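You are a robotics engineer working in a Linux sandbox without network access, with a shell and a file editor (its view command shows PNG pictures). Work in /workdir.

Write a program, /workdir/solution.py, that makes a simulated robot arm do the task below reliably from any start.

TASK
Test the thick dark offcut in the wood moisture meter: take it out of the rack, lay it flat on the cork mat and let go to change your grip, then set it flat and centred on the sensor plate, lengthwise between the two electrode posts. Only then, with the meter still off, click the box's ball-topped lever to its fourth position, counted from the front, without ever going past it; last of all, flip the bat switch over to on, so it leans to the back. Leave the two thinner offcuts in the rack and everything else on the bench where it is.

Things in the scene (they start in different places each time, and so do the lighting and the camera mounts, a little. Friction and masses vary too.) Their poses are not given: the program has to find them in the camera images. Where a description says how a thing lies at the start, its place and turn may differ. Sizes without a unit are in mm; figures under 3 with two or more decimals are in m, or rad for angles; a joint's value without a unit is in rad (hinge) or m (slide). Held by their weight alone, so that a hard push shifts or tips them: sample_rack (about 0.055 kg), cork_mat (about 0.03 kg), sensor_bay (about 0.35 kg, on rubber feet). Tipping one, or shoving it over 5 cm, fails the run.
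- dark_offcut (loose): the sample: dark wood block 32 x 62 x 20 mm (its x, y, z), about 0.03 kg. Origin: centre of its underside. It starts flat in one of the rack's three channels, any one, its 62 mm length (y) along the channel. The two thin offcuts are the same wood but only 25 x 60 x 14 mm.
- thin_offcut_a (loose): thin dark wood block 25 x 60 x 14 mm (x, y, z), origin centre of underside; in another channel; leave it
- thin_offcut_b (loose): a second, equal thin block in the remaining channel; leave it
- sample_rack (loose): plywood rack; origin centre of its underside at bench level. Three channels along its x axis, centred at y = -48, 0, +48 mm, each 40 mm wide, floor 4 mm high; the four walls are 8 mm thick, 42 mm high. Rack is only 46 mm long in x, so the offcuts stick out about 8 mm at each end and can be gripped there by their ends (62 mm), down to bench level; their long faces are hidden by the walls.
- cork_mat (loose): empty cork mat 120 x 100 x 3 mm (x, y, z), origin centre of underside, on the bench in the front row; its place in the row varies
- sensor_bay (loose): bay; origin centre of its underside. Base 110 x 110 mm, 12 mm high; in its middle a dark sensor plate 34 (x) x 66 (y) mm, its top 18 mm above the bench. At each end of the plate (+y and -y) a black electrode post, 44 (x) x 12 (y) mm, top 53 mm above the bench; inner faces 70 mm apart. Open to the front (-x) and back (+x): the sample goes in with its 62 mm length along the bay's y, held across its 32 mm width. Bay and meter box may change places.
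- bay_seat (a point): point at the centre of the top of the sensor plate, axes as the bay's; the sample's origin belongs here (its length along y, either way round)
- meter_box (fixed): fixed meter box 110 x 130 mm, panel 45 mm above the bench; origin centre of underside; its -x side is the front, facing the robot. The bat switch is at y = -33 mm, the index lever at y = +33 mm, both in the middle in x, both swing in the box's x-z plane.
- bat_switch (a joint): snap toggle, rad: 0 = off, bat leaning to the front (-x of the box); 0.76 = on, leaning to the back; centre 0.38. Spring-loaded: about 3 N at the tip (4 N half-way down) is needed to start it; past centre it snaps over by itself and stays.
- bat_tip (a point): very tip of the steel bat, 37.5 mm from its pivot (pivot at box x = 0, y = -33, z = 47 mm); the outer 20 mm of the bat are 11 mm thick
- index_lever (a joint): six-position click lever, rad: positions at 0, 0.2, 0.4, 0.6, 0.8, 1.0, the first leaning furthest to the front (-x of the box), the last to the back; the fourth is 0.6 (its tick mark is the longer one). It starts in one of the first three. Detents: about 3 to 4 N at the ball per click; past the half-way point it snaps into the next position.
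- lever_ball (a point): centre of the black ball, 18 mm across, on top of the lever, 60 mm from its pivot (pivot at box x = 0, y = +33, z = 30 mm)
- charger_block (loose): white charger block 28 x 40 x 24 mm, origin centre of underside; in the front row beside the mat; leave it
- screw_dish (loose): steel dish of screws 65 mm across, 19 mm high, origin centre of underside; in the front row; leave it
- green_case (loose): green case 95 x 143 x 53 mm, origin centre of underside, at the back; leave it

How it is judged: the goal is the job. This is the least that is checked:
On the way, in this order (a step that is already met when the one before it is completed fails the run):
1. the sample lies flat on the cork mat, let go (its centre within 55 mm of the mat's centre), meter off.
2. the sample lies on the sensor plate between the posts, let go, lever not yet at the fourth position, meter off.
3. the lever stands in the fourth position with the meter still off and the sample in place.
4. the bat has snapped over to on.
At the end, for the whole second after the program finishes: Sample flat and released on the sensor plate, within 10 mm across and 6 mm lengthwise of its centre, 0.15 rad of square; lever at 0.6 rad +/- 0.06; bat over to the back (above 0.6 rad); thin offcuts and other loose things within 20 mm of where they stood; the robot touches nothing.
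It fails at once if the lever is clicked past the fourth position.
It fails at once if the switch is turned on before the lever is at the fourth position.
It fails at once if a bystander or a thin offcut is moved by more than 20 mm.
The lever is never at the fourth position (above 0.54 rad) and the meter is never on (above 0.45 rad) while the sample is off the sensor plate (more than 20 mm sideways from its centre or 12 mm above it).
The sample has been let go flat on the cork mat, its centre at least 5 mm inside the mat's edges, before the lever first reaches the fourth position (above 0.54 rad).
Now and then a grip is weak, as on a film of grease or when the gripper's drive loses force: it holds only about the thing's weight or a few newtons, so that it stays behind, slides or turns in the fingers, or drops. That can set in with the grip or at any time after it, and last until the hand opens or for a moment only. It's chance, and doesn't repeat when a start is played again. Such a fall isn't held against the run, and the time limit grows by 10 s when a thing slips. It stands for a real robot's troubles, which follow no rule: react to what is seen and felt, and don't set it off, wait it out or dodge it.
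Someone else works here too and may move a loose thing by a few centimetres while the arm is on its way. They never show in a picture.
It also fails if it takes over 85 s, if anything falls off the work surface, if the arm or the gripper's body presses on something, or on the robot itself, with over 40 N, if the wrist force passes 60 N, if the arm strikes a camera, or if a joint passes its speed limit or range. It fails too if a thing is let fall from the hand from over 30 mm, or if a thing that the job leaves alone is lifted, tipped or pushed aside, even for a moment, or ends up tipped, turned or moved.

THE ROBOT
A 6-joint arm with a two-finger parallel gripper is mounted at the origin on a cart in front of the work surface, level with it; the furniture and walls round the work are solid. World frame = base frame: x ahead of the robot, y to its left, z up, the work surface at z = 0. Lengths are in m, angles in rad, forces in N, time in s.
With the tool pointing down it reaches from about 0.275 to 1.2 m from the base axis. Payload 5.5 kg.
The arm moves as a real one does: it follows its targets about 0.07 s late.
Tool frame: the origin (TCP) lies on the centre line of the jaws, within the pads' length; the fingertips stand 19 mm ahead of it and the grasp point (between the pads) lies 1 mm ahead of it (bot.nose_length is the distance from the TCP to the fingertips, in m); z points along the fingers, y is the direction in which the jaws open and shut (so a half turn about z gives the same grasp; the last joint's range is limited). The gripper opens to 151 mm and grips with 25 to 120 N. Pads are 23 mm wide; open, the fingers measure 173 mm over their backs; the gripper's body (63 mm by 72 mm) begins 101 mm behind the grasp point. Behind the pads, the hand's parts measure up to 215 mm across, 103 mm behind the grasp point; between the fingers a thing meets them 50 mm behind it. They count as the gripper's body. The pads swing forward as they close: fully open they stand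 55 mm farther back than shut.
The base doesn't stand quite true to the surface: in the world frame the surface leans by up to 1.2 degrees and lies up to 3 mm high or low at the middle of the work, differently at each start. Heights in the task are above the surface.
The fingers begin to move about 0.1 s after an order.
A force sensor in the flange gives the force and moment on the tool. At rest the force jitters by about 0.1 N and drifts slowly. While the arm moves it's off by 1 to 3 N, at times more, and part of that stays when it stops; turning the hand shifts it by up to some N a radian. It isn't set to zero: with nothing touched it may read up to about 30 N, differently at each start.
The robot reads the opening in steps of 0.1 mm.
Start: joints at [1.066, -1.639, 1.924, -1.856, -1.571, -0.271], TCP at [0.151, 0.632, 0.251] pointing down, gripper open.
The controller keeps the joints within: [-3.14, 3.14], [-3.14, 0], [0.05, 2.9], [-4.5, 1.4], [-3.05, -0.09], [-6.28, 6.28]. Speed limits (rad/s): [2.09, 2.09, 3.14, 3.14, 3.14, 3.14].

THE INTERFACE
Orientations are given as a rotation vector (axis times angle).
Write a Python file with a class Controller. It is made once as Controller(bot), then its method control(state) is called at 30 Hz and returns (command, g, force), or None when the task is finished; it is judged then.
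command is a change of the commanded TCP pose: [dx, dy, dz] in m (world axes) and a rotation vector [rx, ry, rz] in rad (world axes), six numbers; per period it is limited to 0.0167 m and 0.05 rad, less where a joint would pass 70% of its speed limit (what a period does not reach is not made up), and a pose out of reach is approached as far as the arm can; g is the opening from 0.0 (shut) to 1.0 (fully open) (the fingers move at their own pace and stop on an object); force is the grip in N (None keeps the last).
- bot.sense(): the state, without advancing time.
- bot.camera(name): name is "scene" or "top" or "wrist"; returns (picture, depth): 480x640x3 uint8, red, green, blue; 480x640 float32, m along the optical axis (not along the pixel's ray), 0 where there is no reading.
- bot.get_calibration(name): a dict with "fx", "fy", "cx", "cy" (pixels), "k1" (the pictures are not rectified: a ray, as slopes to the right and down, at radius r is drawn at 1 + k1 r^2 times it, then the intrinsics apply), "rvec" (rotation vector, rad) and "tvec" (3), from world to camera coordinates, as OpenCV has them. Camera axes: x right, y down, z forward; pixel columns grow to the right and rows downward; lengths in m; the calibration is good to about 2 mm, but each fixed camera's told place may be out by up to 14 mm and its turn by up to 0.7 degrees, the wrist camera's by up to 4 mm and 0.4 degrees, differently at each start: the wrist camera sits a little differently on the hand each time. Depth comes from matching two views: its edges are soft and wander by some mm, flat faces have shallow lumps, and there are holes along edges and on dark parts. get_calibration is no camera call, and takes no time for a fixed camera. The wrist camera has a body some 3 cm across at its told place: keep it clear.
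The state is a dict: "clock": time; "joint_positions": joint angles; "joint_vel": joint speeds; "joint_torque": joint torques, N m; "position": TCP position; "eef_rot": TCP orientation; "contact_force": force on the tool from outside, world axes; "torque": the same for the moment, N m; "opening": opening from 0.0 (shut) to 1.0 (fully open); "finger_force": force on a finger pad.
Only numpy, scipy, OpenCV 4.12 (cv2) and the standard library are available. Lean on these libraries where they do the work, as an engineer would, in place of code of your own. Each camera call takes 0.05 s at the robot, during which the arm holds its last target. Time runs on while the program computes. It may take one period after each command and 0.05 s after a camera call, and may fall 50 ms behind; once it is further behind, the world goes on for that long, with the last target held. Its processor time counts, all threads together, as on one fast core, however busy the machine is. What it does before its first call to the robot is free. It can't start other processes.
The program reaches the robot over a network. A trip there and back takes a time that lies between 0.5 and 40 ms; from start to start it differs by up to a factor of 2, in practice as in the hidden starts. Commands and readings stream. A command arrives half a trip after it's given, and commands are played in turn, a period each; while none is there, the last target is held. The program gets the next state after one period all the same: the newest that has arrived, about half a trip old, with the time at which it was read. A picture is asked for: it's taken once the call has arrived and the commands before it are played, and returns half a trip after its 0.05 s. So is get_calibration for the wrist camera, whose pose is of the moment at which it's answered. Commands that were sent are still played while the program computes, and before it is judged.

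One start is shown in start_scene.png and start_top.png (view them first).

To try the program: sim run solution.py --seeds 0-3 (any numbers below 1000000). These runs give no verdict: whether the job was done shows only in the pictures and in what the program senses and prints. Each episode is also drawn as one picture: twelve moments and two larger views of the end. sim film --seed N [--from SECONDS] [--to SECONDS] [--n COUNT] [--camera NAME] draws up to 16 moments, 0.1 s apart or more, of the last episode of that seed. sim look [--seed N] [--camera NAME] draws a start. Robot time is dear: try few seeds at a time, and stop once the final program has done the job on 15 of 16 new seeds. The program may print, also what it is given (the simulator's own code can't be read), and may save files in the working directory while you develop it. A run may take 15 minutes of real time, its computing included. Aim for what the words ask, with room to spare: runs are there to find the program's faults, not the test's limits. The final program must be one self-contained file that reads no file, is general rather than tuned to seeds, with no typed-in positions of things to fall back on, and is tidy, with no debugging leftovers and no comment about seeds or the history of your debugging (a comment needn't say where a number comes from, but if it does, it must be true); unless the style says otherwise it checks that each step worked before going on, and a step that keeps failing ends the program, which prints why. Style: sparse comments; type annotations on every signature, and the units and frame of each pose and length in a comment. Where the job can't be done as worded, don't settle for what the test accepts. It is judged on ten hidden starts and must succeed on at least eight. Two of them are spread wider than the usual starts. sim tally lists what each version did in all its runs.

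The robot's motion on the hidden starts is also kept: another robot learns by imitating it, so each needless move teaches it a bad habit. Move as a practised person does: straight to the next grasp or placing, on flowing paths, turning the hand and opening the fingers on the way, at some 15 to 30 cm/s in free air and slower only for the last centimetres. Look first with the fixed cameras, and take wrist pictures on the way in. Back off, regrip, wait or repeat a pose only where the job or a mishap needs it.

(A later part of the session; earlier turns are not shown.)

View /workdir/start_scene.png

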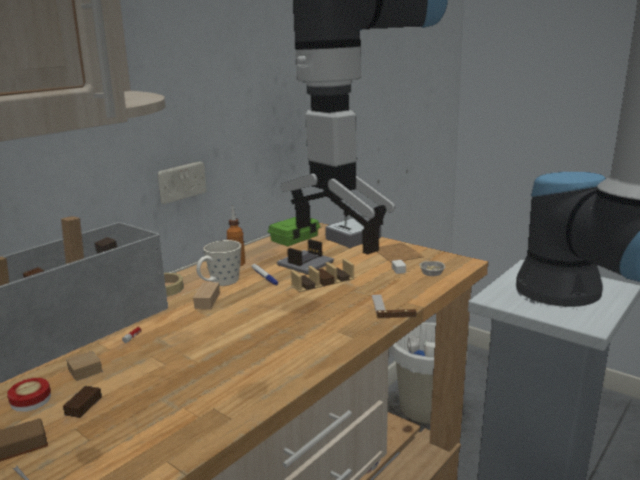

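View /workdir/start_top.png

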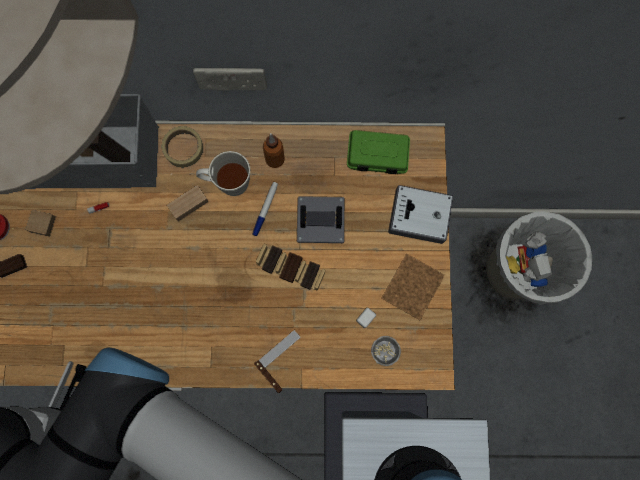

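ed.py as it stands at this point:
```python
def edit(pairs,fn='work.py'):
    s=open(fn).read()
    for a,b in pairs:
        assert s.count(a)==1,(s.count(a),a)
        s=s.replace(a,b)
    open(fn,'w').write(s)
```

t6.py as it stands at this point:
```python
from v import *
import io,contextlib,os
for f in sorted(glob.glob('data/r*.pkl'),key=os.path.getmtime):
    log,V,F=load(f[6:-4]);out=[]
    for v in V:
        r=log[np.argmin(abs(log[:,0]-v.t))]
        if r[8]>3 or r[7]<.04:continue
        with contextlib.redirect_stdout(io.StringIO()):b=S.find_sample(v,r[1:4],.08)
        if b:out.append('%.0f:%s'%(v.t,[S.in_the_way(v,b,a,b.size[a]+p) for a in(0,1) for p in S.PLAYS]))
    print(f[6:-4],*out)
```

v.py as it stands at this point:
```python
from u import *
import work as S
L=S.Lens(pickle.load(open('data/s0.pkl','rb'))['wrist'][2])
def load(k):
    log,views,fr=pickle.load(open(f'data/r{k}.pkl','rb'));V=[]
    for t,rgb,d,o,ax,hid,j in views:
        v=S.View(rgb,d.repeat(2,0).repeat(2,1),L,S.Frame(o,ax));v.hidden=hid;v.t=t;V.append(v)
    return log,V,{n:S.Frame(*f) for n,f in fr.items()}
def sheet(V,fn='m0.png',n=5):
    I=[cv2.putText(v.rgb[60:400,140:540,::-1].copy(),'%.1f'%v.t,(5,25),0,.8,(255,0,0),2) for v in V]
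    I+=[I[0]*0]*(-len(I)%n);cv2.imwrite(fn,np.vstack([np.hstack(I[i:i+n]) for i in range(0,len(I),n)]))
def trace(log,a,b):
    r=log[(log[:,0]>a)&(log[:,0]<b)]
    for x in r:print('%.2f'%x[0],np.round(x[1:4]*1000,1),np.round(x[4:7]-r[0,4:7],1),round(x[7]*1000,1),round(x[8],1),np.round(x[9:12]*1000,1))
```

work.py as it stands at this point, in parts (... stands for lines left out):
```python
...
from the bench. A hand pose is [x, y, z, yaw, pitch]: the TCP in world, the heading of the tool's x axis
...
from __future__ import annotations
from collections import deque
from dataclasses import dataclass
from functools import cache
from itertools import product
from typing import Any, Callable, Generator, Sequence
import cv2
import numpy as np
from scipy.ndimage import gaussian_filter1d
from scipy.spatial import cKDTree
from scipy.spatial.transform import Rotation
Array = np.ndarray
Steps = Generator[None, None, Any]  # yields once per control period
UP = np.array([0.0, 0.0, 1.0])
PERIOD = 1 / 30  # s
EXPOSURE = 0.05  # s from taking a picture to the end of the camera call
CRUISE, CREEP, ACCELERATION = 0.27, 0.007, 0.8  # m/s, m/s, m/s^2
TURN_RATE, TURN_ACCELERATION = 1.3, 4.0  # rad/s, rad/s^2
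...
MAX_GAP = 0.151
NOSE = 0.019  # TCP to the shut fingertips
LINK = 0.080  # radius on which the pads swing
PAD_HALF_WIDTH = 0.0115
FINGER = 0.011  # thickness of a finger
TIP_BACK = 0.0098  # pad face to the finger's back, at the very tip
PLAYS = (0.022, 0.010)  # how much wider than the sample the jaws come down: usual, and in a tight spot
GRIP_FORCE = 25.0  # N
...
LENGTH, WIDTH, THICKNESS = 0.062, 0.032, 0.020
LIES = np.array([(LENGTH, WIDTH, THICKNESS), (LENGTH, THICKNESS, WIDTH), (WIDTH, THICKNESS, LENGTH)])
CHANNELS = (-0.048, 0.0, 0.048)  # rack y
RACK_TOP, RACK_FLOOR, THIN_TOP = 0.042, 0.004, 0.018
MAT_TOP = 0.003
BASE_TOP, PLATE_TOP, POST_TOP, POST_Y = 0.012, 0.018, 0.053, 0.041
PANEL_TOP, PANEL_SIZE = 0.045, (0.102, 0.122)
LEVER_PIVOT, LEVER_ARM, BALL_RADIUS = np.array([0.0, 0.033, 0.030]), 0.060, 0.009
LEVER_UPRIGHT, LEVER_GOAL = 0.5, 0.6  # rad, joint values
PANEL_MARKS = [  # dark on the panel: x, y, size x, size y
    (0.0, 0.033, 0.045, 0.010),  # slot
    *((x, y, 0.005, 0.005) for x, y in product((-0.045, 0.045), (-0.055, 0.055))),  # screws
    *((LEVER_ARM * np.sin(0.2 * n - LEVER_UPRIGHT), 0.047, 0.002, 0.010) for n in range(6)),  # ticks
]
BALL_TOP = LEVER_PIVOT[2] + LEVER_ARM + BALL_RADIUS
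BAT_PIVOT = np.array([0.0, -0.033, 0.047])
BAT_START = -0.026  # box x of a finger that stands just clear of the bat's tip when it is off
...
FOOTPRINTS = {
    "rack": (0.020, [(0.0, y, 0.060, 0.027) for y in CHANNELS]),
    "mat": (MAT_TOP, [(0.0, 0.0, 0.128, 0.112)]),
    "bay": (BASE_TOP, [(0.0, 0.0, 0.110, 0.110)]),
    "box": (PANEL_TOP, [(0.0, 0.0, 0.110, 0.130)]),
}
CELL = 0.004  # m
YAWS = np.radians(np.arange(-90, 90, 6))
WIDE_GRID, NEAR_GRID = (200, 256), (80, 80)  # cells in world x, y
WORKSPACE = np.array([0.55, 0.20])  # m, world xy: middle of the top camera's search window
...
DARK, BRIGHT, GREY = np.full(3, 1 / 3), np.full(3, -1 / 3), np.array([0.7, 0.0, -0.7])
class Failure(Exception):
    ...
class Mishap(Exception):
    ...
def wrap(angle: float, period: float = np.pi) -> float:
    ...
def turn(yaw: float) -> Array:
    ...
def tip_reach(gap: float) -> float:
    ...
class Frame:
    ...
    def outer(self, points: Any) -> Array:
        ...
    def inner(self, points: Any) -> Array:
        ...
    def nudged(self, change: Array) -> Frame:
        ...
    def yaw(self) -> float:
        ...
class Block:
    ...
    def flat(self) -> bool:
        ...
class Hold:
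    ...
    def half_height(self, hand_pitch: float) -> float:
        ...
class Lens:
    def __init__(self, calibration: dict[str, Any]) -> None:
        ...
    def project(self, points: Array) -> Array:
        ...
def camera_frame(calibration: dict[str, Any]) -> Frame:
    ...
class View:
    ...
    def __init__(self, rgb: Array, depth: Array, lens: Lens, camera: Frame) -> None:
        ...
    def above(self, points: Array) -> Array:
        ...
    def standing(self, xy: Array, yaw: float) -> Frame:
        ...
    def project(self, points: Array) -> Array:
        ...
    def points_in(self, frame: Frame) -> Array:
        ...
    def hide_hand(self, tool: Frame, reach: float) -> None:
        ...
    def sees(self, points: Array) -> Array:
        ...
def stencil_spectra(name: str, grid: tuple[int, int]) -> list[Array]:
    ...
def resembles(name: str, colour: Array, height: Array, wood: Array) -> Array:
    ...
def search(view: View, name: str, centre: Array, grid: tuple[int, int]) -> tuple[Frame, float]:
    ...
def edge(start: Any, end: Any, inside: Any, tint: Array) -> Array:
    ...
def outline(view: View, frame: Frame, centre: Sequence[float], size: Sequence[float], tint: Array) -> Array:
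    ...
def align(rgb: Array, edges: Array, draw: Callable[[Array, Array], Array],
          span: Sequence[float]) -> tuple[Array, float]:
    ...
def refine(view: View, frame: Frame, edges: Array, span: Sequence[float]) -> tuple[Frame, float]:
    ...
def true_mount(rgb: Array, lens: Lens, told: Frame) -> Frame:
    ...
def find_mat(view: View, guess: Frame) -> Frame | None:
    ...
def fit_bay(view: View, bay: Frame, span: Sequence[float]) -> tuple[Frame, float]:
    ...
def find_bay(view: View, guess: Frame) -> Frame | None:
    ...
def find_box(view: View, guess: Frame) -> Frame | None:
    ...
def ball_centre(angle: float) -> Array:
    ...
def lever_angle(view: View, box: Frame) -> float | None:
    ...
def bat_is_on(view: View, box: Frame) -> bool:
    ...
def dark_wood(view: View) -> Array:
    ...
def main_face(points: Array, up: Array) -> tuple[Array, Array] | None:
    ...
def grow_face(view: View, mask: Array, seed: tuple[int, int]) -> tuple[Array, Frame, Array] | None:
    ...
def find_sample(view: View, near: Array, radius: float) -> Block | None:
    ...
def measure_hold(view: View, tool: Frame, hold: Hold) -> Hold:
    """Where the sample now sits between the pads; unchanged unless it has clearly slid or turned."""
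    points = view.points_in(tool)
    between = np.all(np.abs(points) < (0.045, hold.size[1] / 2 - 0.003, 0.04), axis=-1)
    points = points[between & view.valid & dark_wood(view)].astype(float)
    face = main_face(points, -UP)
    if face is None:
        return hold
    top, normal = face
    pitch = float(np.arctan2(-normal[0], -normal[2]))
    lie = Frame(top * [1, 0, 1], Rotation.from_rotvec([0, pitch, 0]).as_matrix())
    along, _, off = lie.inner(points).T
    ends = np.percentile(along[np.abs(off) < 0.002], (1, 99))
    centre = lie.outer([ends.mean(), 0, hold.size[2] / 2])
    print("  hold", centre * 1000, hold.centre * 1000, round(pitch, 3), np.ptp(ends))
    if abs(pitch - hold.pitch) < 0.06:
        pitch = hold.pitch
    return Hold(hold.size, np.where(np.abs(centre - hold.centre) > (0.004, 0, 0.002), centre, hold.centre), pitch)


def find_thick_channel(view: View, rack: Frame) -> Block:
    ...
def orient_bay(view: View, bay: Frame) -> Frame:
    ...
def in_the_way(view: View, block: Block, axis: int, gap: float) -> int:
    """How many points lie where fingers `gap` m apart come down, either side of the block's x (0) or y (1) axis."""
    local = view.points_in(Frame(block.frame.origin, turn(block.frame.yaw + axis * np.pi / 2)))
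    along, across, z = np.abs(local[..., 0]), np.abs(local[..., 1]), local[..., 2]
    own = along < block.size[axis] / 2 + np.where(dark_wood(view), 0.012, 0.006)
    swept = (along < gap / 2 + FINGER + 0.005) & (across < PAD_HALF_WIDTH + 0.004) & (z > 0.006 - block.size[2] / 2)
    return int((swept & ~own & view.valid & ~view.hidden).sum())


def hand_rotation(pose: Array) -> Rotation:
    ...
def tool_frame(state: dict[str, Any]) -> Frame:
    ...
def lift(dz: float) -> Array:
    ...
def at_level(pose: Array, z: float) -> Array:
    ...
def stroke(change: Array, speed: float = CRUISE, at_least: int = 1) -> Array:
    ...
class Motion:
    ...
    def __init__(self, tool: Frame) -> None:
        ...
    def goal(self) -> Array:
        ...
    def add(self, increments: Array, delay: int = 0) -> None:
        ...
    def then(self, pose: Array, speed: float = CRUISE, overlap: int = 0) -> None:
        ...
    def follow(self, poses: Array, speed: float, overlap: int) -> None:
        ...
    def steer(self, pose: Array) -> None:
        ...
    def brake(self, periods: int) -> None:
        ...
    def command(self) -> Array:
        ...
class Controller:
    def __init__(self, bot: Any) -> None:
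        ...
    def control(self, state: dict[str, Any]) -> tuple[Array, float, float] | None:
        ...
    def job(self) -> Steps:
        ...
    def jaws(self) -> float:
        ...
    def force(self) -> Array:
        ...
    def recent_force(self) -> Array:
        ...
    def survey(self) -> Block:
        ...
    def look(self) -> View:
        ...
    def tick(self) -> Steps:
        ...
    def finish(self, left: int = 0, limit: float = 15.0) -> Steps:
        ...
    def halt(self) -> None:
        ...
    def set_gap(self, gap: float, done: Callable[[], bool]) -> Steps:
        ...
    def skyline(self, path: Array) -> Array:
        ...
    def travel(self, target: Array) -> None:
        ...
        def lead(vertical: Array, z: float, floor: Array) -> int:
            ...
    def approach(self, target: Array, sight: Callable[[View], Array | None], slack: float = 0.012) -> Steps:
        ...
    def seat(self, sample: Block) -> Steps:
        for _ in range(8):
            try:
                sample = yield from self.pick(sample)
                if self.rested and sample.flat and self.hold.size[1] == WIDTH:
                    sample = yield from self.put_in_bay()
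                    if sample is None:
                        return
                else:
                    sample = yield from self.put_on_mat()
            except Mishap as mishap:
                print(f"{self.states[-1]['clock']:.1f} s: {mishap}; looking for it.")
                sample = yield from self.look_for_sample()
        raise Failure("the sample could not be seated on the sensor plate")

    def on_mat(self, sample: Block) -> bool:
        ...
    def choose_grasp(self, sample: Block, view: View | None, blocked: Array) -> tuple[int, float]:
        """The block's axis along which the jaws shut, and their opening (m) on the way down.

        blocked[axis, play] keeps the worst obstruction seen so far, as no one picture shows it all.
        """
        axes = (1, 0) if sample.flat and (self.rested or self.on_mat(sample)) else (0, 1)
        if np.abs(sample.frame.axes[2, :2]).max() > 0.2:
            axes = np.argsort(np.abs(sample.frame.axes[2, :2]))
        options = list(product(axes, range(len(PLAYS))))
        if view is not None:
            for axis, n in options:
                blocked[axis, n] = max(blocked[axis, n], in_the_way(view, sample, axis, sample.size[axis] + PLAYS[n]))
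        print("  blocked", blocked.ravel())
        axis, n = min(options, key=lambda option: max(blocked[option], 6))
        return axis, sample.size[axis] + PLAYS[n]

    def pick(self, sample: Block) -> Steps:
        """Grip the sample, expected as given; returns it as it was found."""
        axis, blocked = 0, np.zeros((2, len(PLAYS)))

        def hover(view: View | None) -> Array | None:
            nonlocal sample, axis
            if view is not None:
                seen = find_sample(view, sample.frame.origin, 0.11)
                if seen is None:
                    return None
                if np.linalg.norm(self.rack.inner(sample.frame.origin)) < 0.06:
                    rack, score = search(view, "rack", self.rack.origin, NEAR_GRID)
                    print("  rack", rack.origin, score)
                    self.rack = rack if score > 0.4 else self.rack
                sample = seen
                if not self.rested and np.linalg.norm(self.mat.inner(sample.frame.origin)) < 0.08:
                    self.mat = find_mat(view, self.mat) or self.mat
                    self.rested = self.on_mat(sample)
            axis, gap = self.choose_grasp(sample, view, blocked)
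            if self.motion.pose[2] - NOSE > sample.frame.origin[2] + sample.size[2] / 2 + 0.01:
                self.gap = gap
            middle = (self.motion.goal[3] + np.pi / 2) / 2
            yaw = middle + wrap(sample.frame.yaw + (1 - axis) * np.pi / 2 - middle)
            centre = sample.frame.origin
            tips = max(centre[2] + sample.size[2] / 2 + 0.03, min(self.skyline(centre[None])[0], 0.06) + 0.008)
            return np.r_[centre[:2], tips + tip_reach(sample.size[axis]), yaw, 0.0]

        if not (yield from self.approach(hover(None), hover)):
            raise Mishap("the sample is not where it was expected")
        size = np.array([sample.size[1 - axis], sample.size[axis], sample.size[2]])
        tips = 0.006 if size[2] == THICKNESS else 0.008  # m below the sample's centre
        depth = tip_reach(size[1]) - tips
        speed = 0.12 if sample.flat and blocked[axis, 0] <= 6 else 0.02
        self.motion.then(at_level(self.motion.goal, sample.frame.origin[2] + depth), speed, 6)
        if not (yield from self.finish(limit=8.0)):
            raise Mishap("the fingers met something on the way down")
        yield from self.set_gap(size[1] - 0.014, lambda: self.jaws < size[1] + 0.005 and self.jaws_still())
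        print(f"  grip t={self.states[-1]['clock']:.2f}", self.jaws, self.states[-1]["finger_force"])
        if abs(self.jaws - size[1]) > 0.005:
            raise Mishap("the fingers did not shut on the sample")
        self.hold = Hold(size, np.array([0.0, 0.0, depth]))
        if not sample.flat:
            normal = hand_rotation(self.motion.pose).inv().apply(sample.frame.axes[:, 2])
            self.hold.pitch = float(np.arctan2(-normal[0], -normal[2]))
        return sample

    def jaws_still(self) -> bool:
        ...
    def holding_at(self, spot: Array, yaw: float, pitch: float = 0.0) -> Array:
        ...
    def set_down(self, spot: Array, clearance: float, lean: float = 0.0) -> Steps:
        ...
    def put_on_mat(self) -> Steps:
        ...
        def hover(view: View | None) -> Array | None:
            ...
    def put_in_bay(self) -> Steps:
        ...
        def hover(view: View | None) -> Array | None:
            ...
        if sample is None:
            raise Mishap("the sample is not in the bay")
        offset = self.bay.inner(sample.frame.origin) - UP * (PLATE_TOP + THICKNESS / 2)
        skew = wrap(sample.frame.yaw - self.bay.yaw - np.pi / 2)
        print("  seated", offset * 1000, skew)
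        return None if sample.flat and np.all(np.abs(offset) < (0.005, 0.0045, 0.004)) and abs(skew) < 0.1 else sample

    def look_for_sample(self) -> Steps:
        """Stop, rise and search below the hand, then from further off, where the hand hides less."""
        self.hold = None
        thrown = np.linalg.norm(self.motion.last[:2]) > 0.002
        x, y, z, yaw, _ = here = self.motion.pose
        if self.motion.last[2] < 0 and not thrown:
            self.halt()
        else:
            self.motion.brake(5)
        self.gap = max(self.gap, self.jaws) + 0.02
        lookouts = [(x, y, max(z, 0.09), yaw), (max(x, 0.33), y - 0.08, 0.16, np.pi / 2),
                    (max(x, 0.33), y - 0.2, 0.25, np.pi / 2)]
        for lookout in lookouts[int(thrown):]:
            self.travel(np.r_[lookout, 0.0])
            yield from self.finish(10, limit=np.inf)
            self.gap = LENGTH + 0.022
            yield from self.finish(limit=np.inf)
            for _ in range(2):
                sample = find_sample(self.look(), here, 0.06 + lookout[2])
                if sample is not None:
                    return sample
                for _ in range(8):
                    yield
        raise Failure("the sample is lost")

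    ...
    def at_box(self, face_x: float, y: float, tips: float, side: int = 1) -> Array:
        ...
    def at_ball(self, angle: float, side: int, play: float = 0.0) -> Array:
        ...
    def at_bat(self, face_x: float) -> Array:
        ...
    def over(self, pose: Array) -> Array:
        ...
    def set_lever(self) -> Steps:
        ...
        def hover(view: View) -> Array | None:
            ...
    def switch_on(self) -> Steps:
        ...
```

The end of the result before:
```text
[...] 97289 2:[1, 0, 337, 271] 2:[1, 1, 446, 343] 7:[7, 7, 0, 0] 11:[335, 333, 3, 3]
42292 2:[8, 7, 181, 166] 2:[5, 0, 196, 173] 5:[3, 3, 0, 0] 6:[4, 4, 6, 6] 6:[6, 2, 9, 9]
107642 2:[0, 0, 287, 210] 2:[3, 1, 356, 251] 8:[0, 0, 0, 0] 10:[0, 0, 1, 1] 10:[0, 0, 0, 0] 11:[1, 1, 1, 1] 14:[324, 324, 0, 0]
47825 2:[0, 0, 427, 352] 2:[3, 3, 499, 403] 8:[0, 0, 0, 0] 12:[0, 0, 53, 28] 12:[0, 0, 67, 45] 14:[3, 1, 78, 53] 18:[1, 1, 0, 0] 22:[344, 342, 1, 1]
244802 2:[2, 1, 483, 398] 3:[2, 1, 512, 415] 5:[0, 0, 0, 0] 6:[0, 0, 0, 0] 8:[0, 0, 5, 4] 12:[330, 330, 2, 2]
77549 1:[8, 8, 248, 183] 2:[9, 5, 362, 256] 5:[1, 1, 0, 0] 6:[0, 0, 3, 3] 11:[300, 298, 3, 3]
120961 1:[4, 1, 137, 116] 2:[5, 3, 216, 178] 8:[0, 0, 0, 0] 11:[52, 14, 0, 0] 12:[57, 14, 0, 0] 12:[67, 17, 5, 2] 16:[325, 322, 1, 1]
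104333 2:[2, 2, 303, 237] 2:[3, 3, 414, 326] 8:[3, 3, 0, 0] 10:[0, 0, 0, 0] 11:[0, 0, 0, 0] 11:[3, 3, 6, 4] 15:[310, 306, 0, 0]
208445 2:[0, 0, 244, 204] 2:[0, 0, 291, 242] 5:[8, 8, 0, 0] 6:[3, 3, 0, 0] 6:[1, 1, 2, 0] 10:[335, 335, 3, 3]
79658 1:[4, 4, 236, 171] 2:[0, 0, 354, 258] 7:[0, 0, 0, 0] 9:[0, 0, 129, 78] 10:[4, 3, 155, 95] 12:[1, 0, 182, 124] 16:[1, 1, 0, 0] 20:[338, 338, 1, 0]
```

```bash
cd /workdir; python3 - <<'E'
from ed import edit
edit([('''    return int((swept & ~own & view.valid & ~view.hidden).sum())
''','''    hits = (swept & ~own & view.valid & ~view.hidden).astype(np.uint8)
    return int(cv2.morphologyEx(hits, cv2.MORPH_OPEN, np.ones((2, 2), np.uint8)).sum())
'''),("max(blocked[option], 6)","max(blocked[option], SPECKLE)"),("blocked[axis, 0] <= 6","blocked[axis, 0] <= SPECKLE"),
("CELL = ","SPECKLE = 4  # stray depth points that count as nothing\nCELL = ")])
E
python3 t6.py | sed -E 's/[0-9]+:\[(0, 0, 0, 0|0, 0, [0-9]{3}, [0-9]{3}|[0-9]{3}, [0-9]{3}, 0, 0)\]/./g'
cat > side.py <<'E'

_E=Controller
class Controller(_E):
    "test only: the first placing is tilted so that the sample ends on its side"
    first=True
    def set_down(s,spot,clearance,lean=0.0):
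        if s.first:s.first=False;lean=1.15
        return (yield from super().set_down(spot,clearance,lean))
E
cat work.py dbg.py > d.py; cat d.py drop.py > dd.py;  sim run dd.py --seeds 15,21,22,23,24,25 > o2.txt;  grep -E "^seed|peaks|grip|touch|bump|seated|Done|Giv|looking|KEY|Error|FORCED|sample|blocked" o2.txt | cut -c1-150
```

```text
97767 . . . . .
27630 . . . . .
42465 . . . . . .
88482 . . . . . 13:[318, 318, 4, 4]
220855 . . . . . .
7317 . . . . . .
52429 . . . . . .
97314 . . . . . .
63259 . . . .
4049 . . . .
146335 . . . .
97289 . . . .
42292 . . . . .
107642 . . . . . . .
47825 . . . 12:[0, 0, 6, 0] 12:[0, 0, 12, 8] 14:[0, 0, 25, 21] . .
244802 . . . . . .
77549 . . . . .
120961 . . . 11:[49, 12, 0, 0] 12:[54, 10, 0, 0] 12:[64, 15, 0, 0] .
104333 . . . . . . .
208445 . . . . . .
79658 . . . 9:[0, 0, 127, 76] 10:[0, 0, 153, 90] . . .
seed 15: ran (21.71 s)
  peaks (forces smoothed over 0.04 s; joint_speed as a share of its limit): {'wrist_N': 10.84, 'joint_speed': 0.5}
      blocked [0. 0. 0. 0.]
      sample [0.4139 0.4168 0.0126] 0.09461435456901768 [0.062 0.032 0.02 ] 0.002841429948806762 0.29270678764426034
      blocked [  0.   0. 126. 116.]
      sample [0.4115 0.4189 0.0131] 0.059734795350578906 [0.062 0.032 0.02 ] 0.001610097393393517 0.3787730062590246
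      blocked [  0.   0. 184. 169.]
      grip t=2.87 0.061281167108753316 26.961657106876373
    FORCED 1 36 [0.4149 0.2732 0.0787]
    4.3 s: the sample slipped out of the fingers; looking for it.
      sample [0.4875 0.1795 0.005 ] -0.38130876729489227 [0.062 0.032 0.02 ] 0.0016975363940000543 0.7104315698032065
      blocked [0. 0. 0. 0.]
      sample [0.4909 0.1872 0.0043] -0.4111464730571299 [0.062 0.032 0.02 ] 0.007338781759142876 0.43526265782757045
      blocked [53. 49.  4.  0.]
      sample [0.4878 0.1815 0.0059] -0.3815346268239992 [0.062 0.032 0.02 ] 0.0014101089090108876 0.6809959139768446
      blocked [53. 49.  4.  0.]
      grip t=8.18 0.030776763925729443 25.393575131893158
      bump [-2.5251  0.4206  6.4816]
      touch t=10.85 0.5508602286230097
      blocked [0. 0. 0. 0.]
      sample [ 0.4137 -0.0411  0.006 ] 1.5621035220440067 [0.062 0.032 0.02 ] 0.0025229257643222813 0.6465103355554014
      blocked [0. 0. 0. 0.]
      grip t=12.43 0.030776763925729443 25.354426503181458
      touch t=15.30 -0.16101322693508335
      sample [0.5714 0.2353 0.0266] -1.3570432199406914 [0.062 0.032 0.02 ] 0.0032372185140848164 0.414777868228497
      seated [ 0.7246 -1.2894  0.6627] 0.01921896863076844
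    Done: sample seated, lever at the fourth position, meter on.
    KEY 42292
seed 21: ran (27.07 s)
  peaks (forces smoothed over 0.04 s; joint_speed as a share of its limit): {'wrist_N': 11.41, 'joint_speed': 0.42}
      blocked [0. 0. 0. 0.]
      sample [0.3678 0.2351 0.0184] -0.401887753766748 [0.062 0.032 0.02 ] 0.0015341610759496693 0.45962175522036736
      blocked [  0.   0. 252. 207.]
      sample [0.3689 0.2349 0.0181] -0.4190122425932703 [0.062 0.032 0.02 ] 0.0015784242898225775 0.44883033890962265
      blocked [  0.   0. 322. 250.]
      grip t=3.29 0.061281167108753316 26.883107721805573
      bump [-1.5763  0.5941  7.0698]
      touch t=6.12 0.35952311673845616
      blocked [0. 0. 0. 0.]
      sample [ 0.4262 -0.0405  0.0187] -0.9852737086415639 [0.062 0.032 0.02 ] 0.0028882370442152028 0.6979141384564753
      blocked [0. 0. 0. 0.]
      grip t=8.78 0.03091294429708223 25.118323266506195
    FORCED 2 21 [0.5054 0.0004 0.0936]
    9.7 s: the sample slipped out of the fingers; looking for it.
      sample [0.5044 0.0465 0.0135] 1.1616885007288191 [0.062 0.032 0.02 ] 0.0016644528927606157 0.7550469422191844
      blocked [0. 0. 0. 0.]
      sample [0.5037 0.0452 0.0138] 1.1707197302866197 [0.062 0.032 0.02 ] 0.0026198522299528126 0.7451386434299198
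      blocked [  0.   0. 106.  85.]
      sample [0.5034 0.0456 0.0136] 1.1543045030091061 [0.062 0.032 0.02 ] 0.0025815124881866207 0.5992462986349253
      blocked [  0.   0. 168. 145.]
      grip t=13.70 0.061281167108753316 27.379205524921417
      bump [-1.0192  0.8512 10.1335]
      touch t=15.73 0.42691266520588494
      blocked [0. 0. 0. 0.]
      sample [ 0.4261 -0.0404  0.0187] 1.3697506471747505 [0.062 0.032 0.02 ] 0.00229012306034565 0.7072444845548473
      blocked [0. 0. 0. 0.]
      grip t=18.38 0.030776763925729443 25.21191895008087
      bump [-1.6491  0.406   6.7229]
      touch t=20.73 0.8023239082532718
      sample [0.6226 0.053  0.0295] 1.529716113898365 [0.062 0.032 0.02 ] 0.0031784483343362813 0.48448246051510574
      seated [-0.0271 -1.0715  0.2532] -0.005001712864919794
    Done: sample seated, lever at the fourth position, meter on.
    KEY 121066
seed 22: ran (19.44 s)
  peaks (forces smoothed over 0.04 s; joint_speed as a share of its limit): {'wrist_N': 17.12, 'joint_speed': 0.42}
      blocked [0. 0. 0. 0.]
      sample [0.447  0.4581 0.011 ] 0.0339252894648332 [0.062 0.032 0.02 ] 0.002007477834820748 0.5232193944073392
      blocked [  0.   0. 207. 165.]
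      sample [0.447  0.4601 0.0111] 0.08028240560907718 [0.062 0.032 0.02 ] 0.002236812293529511 0.4092322686608809
      blocked [  0.   0. 262. 220.]
      grip t=3.31 0.061281167108753316 27.031112909317017
    FORCED 1 8 [0.4466 0.4598 0.0227]
    3.7 s: the sample slipped out of the fingers; looking for it.
      sample [0.446  0.4595 0.0109] 0.08933172680018231 [0.062 0.032 0.02 ] 0.0014472481906414036 0.40625563207066057
      blocked [0. 0. 0. 0.]
      sample [0.4463 0.4598 0.0114] 0.08990692469666728 [0.062 0.032 0.02 ] 0.0019139767736196522 0.4097510020809823
      blocked [  0.   0. 268. 229.]
      grip t=5.28 0.061281167108753316 27.02774405479431
      bump [-5.591  -0.8538 12.3916]
      touch t=8.45 0.8736942921825607
      blocked [0. 0. 0. 0.]
      sample [0.4222 0.2237 0.0113] 0.7400560577893174 [0.062 0.032 0.02 ] 0.001094289973378182 0.6914586250932313
      blocked [0. 0. 0. 0.]
      grip t=11.17 0.03091294429708223 25.3936904668808
      bump [-1.3663  0.1044  7.9956]
      touch t=13.29 0.8743103263695526
      sample [0.5799 0.2238 0.0252] 1.4028366086456177 [0.062 0.032 0.02 ] 0.002504543319344521 0.4989093628278917
      seated [-1.4309 -1.1777  0.7169] -0.008441062306539404
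    Done: sample seated, lever at the fourth position, meter on.
    KEY 80419
seed 23: ran (24.17 s)
  peaks (forces smoothed over 0.04 s; joint_speed as a share of its limit): {'wrist_N': 9.78, 'joint_speed': 0.42}; upsets: ['cork_mat was moved 27 mm
      blocked [0. 0. 0. 0.]
      sample [0.4301 0.2551 0.0155] -0.4265374319732995 [0.062 0.032 0.02 ] 0.001159003853797913 0.5273318592041158
      blocked [  0.   0. 304. 225.]
      sample [0.4308 0.2547 0.0153] -0.4299304223138538 [0.062 0.032 0.02 ] 0.000726240605115891 0.540311748259799
      blocked [  0.   0. 353. 269.]
      grip t=3.43 0.061281167108753316 27.154928147792816
      bump [-1.8903 -0.2246  7.5136]
      touch t=5.91 1.0370121648105441
      blocked [0. 0. 0. 0.]
      sample [0.3191 0.2758 0.0132] -1.1035930841594004 [0.062 0.032 0.02 ] 0.001506931066513062 0.6808382702352684
      blocked [0. 0. 0. 0.]
      grip t=8.56 0.030776763925729443 25.646598637104034
    FORCED 2 7 [0.3188 0.2756 0.0268]
    9.1 s: the sample slipped out of the fingers; looking for it.
      sample [0.3292 0.265  0.0128] -1.1602794030120123 [0.062 0.032 0.02 ] 0.001502583652734757 0.6597743525120559
      blocked [0. 0. 0. 0.]
      sample [0.3274 0.2658 0.012 ] -1.1598096170796497 [0.062 0.032 0.02 ] 0.0016927429586648945 0.6637071366538958
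      blocked [0. 0. 0. 0.]
      sample [0.3285 0.2641 0.0138] -1.1591641613914843 [0.062 0.032 0.02 ] 0.002214982092380524 0.6751554153048913
      blocked [0. 0. 0. 0.]
      grip t=11.48 0.030776763925729443 25.691869854927063
    11.8 s: the sample slipped out of the fingers; looking for it.
      sample [0.3312 0.2637 0.013 ] -1.1704021086648497 [0.062 0.032 0.02 ] 0.0010916338413953786 0.6644988255108111
      blocked [0. 0. 0. 0.]
      sample [0.3305 0.263  0.0138] -1.1739331383742675 [0.062 0.032 0.02 ] 0.0010304776132106785 0.6719754142133847
      blocked [0. 0. 0. 0.]
      sample [0.3304 0.2633 0.0138] -1.1663742706719775 [0.062 0.032 0.02 ] 0.002097734168171883 0.6752492493008915
      blocked [0. 0. 0. 0.]
      grip t=14.21 0.030776763925729443 25.56759685277939
      bump [-0.4409 -0.2968  4.0194]
      touch t=17.42 1.4561353341469505
      sample [0.7159 0.0035 0.0342] 1.3243726832478337 [0.062 0.032 0.02 ] 0.002880102872848511 0.3881616563529859
      seated [0.0942 0.979  0.5558] 0.010134805912472622
    Done: sample seated, lever at the fourth position, meter on.
    KEY 254113
seed 24: ran (22.09 s)
  peaks (forces smoothed over 0.04 s; joint_speed as a share of its limit): {'wrist_N': 17.09, 'joint_speed': 0.42}; upsets: ['cork_mat was moved 35 m
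      blocked [0. 0. 0. 0.]
      sample [0.4112 0.3904 0.016 ] -0.0914039122831527 [0.062 0.032 0.02 ] 0.005811725661158562 0.36102715332899604
      blocked [  0.   0. 218. 133.]
      sample [0.4117 0.3906 0.0162] -0.11829482511540501 [0.062 0.032 0.02 ] 0.001745483756065369 0.43174447527033516
      blocked [  0.   0. 290. 171.]
      grip t=2.88 0.061281167108753316 26.298286020755768
      bump [-3.5115  0.5219 12.5244]
      touch t=6.80 0.24580010781956318
      blocked [0. 0. 0. 0.]
      sample [0.4854 0.0829 0.0108] -0.7899983029819762 [0.062 0.032 0.02 ] 0.0033341524302959447 0.691988952371444
      blocked [0. 0. 0. 0.]
      grip t=9.49 0.03091294429708223 24.74231868982315
    FORCED 2 4 [0.4857 0.0828 0.0221]
    9.9 s: the sample slipped out of the fingers; looking for it.
      sample [0.4863 0.0849 0.0113] -0.7891299013068438 [0.062 0.032 0.02 ] 0.002456701278686524 0.6792943034727686
      blocked [0. 0. 0. 0.]
      sample [0.4855 0.0853 0.01  ] -0.782226114134664 [0.062 0.032 0.02 ] 0.0014775962680578236 0.6857931829172796
      blocked [0. 0. 0. 0.]
      sample [0.486  0.0844 0.011 ] -0.7954845593595294 [0.062 0.032 0.02 ] 0.0021260296106338505 0.675293652552372
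      blocked [0. 0. 0. 0.]
      grip t=12.78 0.03091294429708223 24.736882746219635
      bump [-0.5628 -0.0893  5.3322]
      touch t=15.23 0.9429559365480289
      sample [0.6801 0.1868 0.0313] -1.5027381937237134 [0.062 0.032 0.02 ] 0.00262317705154419 0.5385293777561542
      seated [-0.4519 -1.2781  0.5209] 0.0053517565773704145
    Done: sample seated, lever at the fourth position, meter on.
    KEY 35707
seed 25: ran (19.8 s)
  peaks (forces smoothed over 0.04 s; joint_speed as a share of its limit): {'wrist_N': 12.81, 'joint_speed': 0.42}
      blocked [0. 0. 0. 0.]
      sample [0.4726 0.4871 0.0125] 0.19381301420020458 [0.062 0.032 0.02 ] 0.0018633940964937201 0.3889402507041129
      blocked [  0.   0. 240. 207.]
      sample [0.4731 0.4873 0.0128] 0.19183361300948842 [0.062 0.032 0.02 ] 0.0014993158876895896 0.43102248438939655
      blocked [  0.   0. 298. 259.]
      grip t=2.92 0.061281167108753316 27.00783669948578
      bump [-1.7697  1.0884  6.9612]
      touch t=7.08 0.8782386203664422
      blocked [0. 0. 0. 0.]
      sample [ 0.4056 -0.0398  0.0154] 0.8883704991735382 [0.062 0.032 0.02 ] 0.00159320878982544 0.6594699336465059
      blocked [0. 0. 0. 0.]
      grip t=9.80 0.03091294429708223 25.175151228904724
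    FORCED 2 28 [0.4735 0.0639 0.0936]
    11.1 s: the sample slipped out of the fingers; looking for it.
      sample [0.5093 0.1117 0.0282] 1.5595273553979805 [0.062 0.032 0.02 ] 0.0034989071190357213 0.35106656436282674
      blocked [0. 0. 0. 0.]
      sample [0.5088 0.112  0.0286] 1.5402587510830568 [0.062 0.032 0.02 ] 0.0020907194465398793 0.3810586359902806
      blocked [314. 314.   0.   0.]
      grip t=12.48 0.03091294429708223 25.064439475536346
      bump [-1.4893  0.2814  7.1658]
      touch t=13.91 1.599569992685429
      sample [0.5114 0.1113 0.028 ] 1.500457136937757 [0.062 0.032 0.02 ] 0.0029643335491418843 0.4553596875656286
      seated [-1.2175  1.2763  0.906 ] 0.0012537705161608237
    Done: sample seated, lever at the fourth position, meter on.
    KEY 16347
seed 15 drawn, picture: /workdir/pics/film_58_15.png
seed 21 drawn, picture: /workdir/pics/film_58_21.png
seed 22 drawn, picture: /workdir/pics/film_58_22.png
seed 23 drawn, picture: /workdir/pics/film_58_23.png
seed 24 drawn, picture: /workdir/pics/film_58_24.png
seed 25 drawn, picture: /workdir/pics/film_58_25.png
```

```bash
cd /workdir; python3 - <<'E'
from ed import edit
edit([("(0.004, 0, 0.002)","(0.003, 0, 0.002)"),
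('''        thrown = np.linalg.norm(self.motion.last[:2]) > 0.002
        x, y, z, yaw, _ = here = self.motion.pose
        if self.motion.last[2] < 0 and not thrown:
''','''        x, y, z, yaw, _ = here = self.motion.pose
        thrown = np.linalg.norm(self.motion.last[:2]) > 0.002
        if self.motion.last[2] < 0 and not thrown:
'''),
('''        self.gap = max(self.gap, self.jaws) + 0.02
''','''        self.gap = max(self.gap, self.jaws) + 0.02
        if np.linalg.norm(here[:2] - last_lay[:2]) < 0.04:
            x, y, thrown = *last_lay[:2], False
'''),
('''    def look_for_sample(self) -> Steps:
        """Stop, rise and search below the hand, then from further off, where the hand hides less."""''','''    def look_for_sample(self, last_lay: Array) -> Steps:
        """Stop, rise and search below the hand, then from further off, where the hand hides less.

        last_lay: where the sample was last known to lie (m, world).
        """'''),
("self.look_for_sample()","self.look_for_sample(sample.frame.origin)"),
])
E
cat > side.py <<'E'

_E=Controller
class Controller(_E):
    first=True
    def set_down(s,spot,clearance,lean=0.0):
        if s.first:s.first=False;lean=1.15;s.motion.then(s.holding_at(spot+UP*clearance,np.pi/2))
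        return (yield from super().set_down(spot,clearance,lean))
E
cat work.py dbg.py > d.py; cat d.py side.py > dd.py;  sim run dd.py --seeds 14,2 > o2.txt;  grep -E "^seed|peaks|grip|touch|bump|seated|Done|Giv|looking|KEY|Error|FORCED|sample|hold" o2.txt | cut -c1-150
python3 -c "
from v import *
log,V,F=load(146335);t=log[:,0];sp=np.linalg.norm(np.diff(log[:,1:4],axis=0),axis=1)/np.diff(t)
im=np.full((700,1800,3),255,'u1')
for k in range(18):cv2.line(im,(k*100,0),(k*100,700),(220,)*3)
cv2.polylines(im,[np.int32(np.c_[t[1:]*100,350-sp*1000])],False,(255,0,0));cv2.polylines(im,[np.int32(np.c_[t*100,690-log[:,3]*1400])],False,(0,0,255));cv2.polylines(im,[np.int32(np.c_[t*100,690-log[:,7]*1400])],False,(0,150,0));cv2.polylines(im,[np.int32(np.c_[t*100,690-log[:,12]*100])],False,(0,0,0));cv2.imwrite('m0.png',im)"
```

View /workdir/m0.png

```text
seed 14: ran (32.32 s)
  peaks (forces smoothed over 0.04 s; joint_speed as a share of its limit): {'wrist_N': 10.18, 'joint_speed': 0.49}
      sample [0.4121 0.5016 0.0099] 0.3215917579154768 [0.062 0.032 0.02 ] 0.003202254801988602 0.394848148048548
      sample [0.4117 0.5025 0.0111] 0.31653819279510365 [0.062 0.032 0.02 ] 0.0007407040446996693 0.3869973766975555
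      grip t=2.83 0.061281167108753316 26.850939989089966
      hold [0.8264 0.     6.2068] [0.     0.     6.1296] -0.012 0.029882871960145302
      hold [0.1291 0.     6.2728] [0.     0.     6.1296] -0.011 0.03106352705777307
      bump [-0.9316 -1.2559  6.3953]
      touch t=9.78 0.9354720664551709
      sample [ 0.4335 -0.0522  0.02  ] 0.0034279551658351615 [0.062 0.02  0.032] 0.0008354560136795038 0.6368304420926619
      sample [ 0.4334 -0.0526  0.0199] -0.011344814107934642 [0.062 0.02  0.032] 0.0014162836819887163 0.6341357302632293
      grip t=15.97 0.061417347480106105 26.107129454612732
      hold [0.5311 0.     4.2094] [0.     0.     4.1296] -0.021 0.018836156957958348
      touch t=19.20 -0.07814757349527274
      sample [ 0.4295 -0.0482  0.0138] -0.004400483265169175 [0.062 0.032 0.02 ] 0.0006455061137676243 0.6498673777656548
      sample [ 0.4296 -0.0482  0.0139] -0.003224087847412793 [0.062 0.032 0.02 ] 0.0017964960187673573 0.6497116592258245
      grip t=22.73 0.030776763925729443 25.158336460590363
      hold [ 1.0387  0.     11.202 ] [ 0.      0.     11.0637] 0.004 0.058328025619355364
      hold [ 1.0959  0.     11.2294] [ 0.      0.     11.0637] 0.005 0.058516532254798345
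      bump [-1.32    0.2994  5.0467]
      touch t=25.61 0.9482796919806566
      sample [0.5967 0.2126 0.0299] -1.3834065045477777 [0.062 0.032 0.02 ] 0.00248778510093689 0.40312061626043605
      seated [-0.772   1.2327  0.717 ] 0.007198841401445444
    Done: sample seated, lever at the fourth position, meter on.
    KEY 120961
seed 2: ran (31.5 s)
  peaks (forces smoothed over 0.04 s; joint_speed as a share of its limit): {'wrist_N': 8.61, 'joint_speed': 0.49}; upsets: ['cork_mat was moved 19 mm
      sample [0.3985 0.3186 0.015 ] -0.25707081403954746 [0.062 0.032 0.02 ] 0.0021333535313606267 0.5021193075281108
      sample [0.3984 0.3182 0.0148] -0.27637182706097274 [0.062 0.032 0.02 ] 0.002403651282191277 0.46803188418773056
      grip t=3.12 0.06114498673740053 26.9125297665596
      hold [0.3851 0.     6.5391] [0.     0.     6.1296] 0.015 0.02951131456217576
      hold [0.3652 0.     6.5578] [0.     0.     6.1296] 0.013 0.02968781859326284
      bump [-0.4828 -0.8069  4.6788]
      touch t=9.52 0.15227350122579142
      sample [ 0.4457 -0.0551  0.0146] -0.0184500459021657 [0.062 0.02  0.032] 0.0008663349449634546 0.6764641020164599
      sample [ 0.446  -0.0555  0.0145] -0.012494038049129852 [0.062 0.02  0.032] 0.00136848820745945 0.6711813326196509
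      grip t=15.85 0.061417347480106105 26.173743903636932
      hold [0.4031 0.     4.4458] [0.     0.     4.1296] 0.02 0.019222076831710684
      bump [-0.7321 -0.243   5.0994]
      touch t=18.90 0.6229061128820643
      sample [ 0.4417 -0.0606  0.0085] 0.003240925524627958 [0.062 0.032 0.02 ] 0.0020764683485031132 0.6831699602333884
      sample [ 0.4419 -0.0607  0.0085] 0.011374914774552991 [0.062 0.032 0.02 ] 0.0017934952974319462 0.6780531363197922
      grip t=22.47 0.030776763925729443 24.991569221019745
      hold [ 1.8483  0.     11.4861] [ 0.      0.     11.0637] 0.002 0.05799729554792242
      hold [ 1.6115  0.     11.5206] [ 0.      0.     11.0637] 0.004 0.0575759220633189
      bump [-0.5796 -0.0744  4.4693]
      touch t=25.10 1.2794210148556333
      sample [0.5087 0.196  0.0276] 1.4660237998049905 [0.062 0.032 0.02 ] 0.0029813357740640645 0.3778985039648933
      seated [0.2619 1.6965 0.7176] -0.011571714657343524
    Done: sample seated, lever at the fourth position, meter on.
    KEY 7317
seed 2 drawn, picture: /workdir/pics/film_60_2.png
seed 14 drawn, picture: /workdir/pics/film_60_14.png
```

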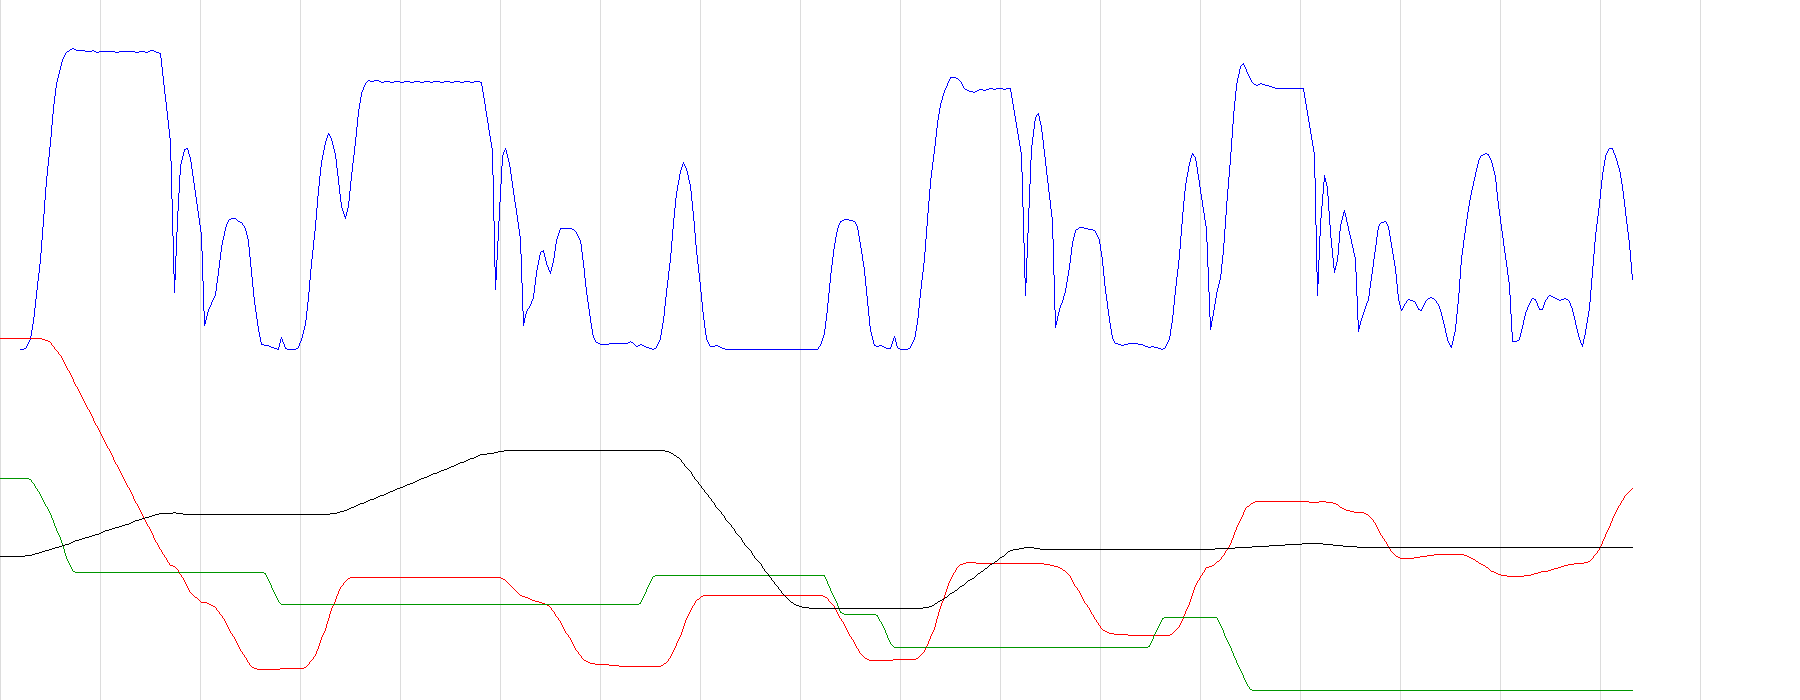

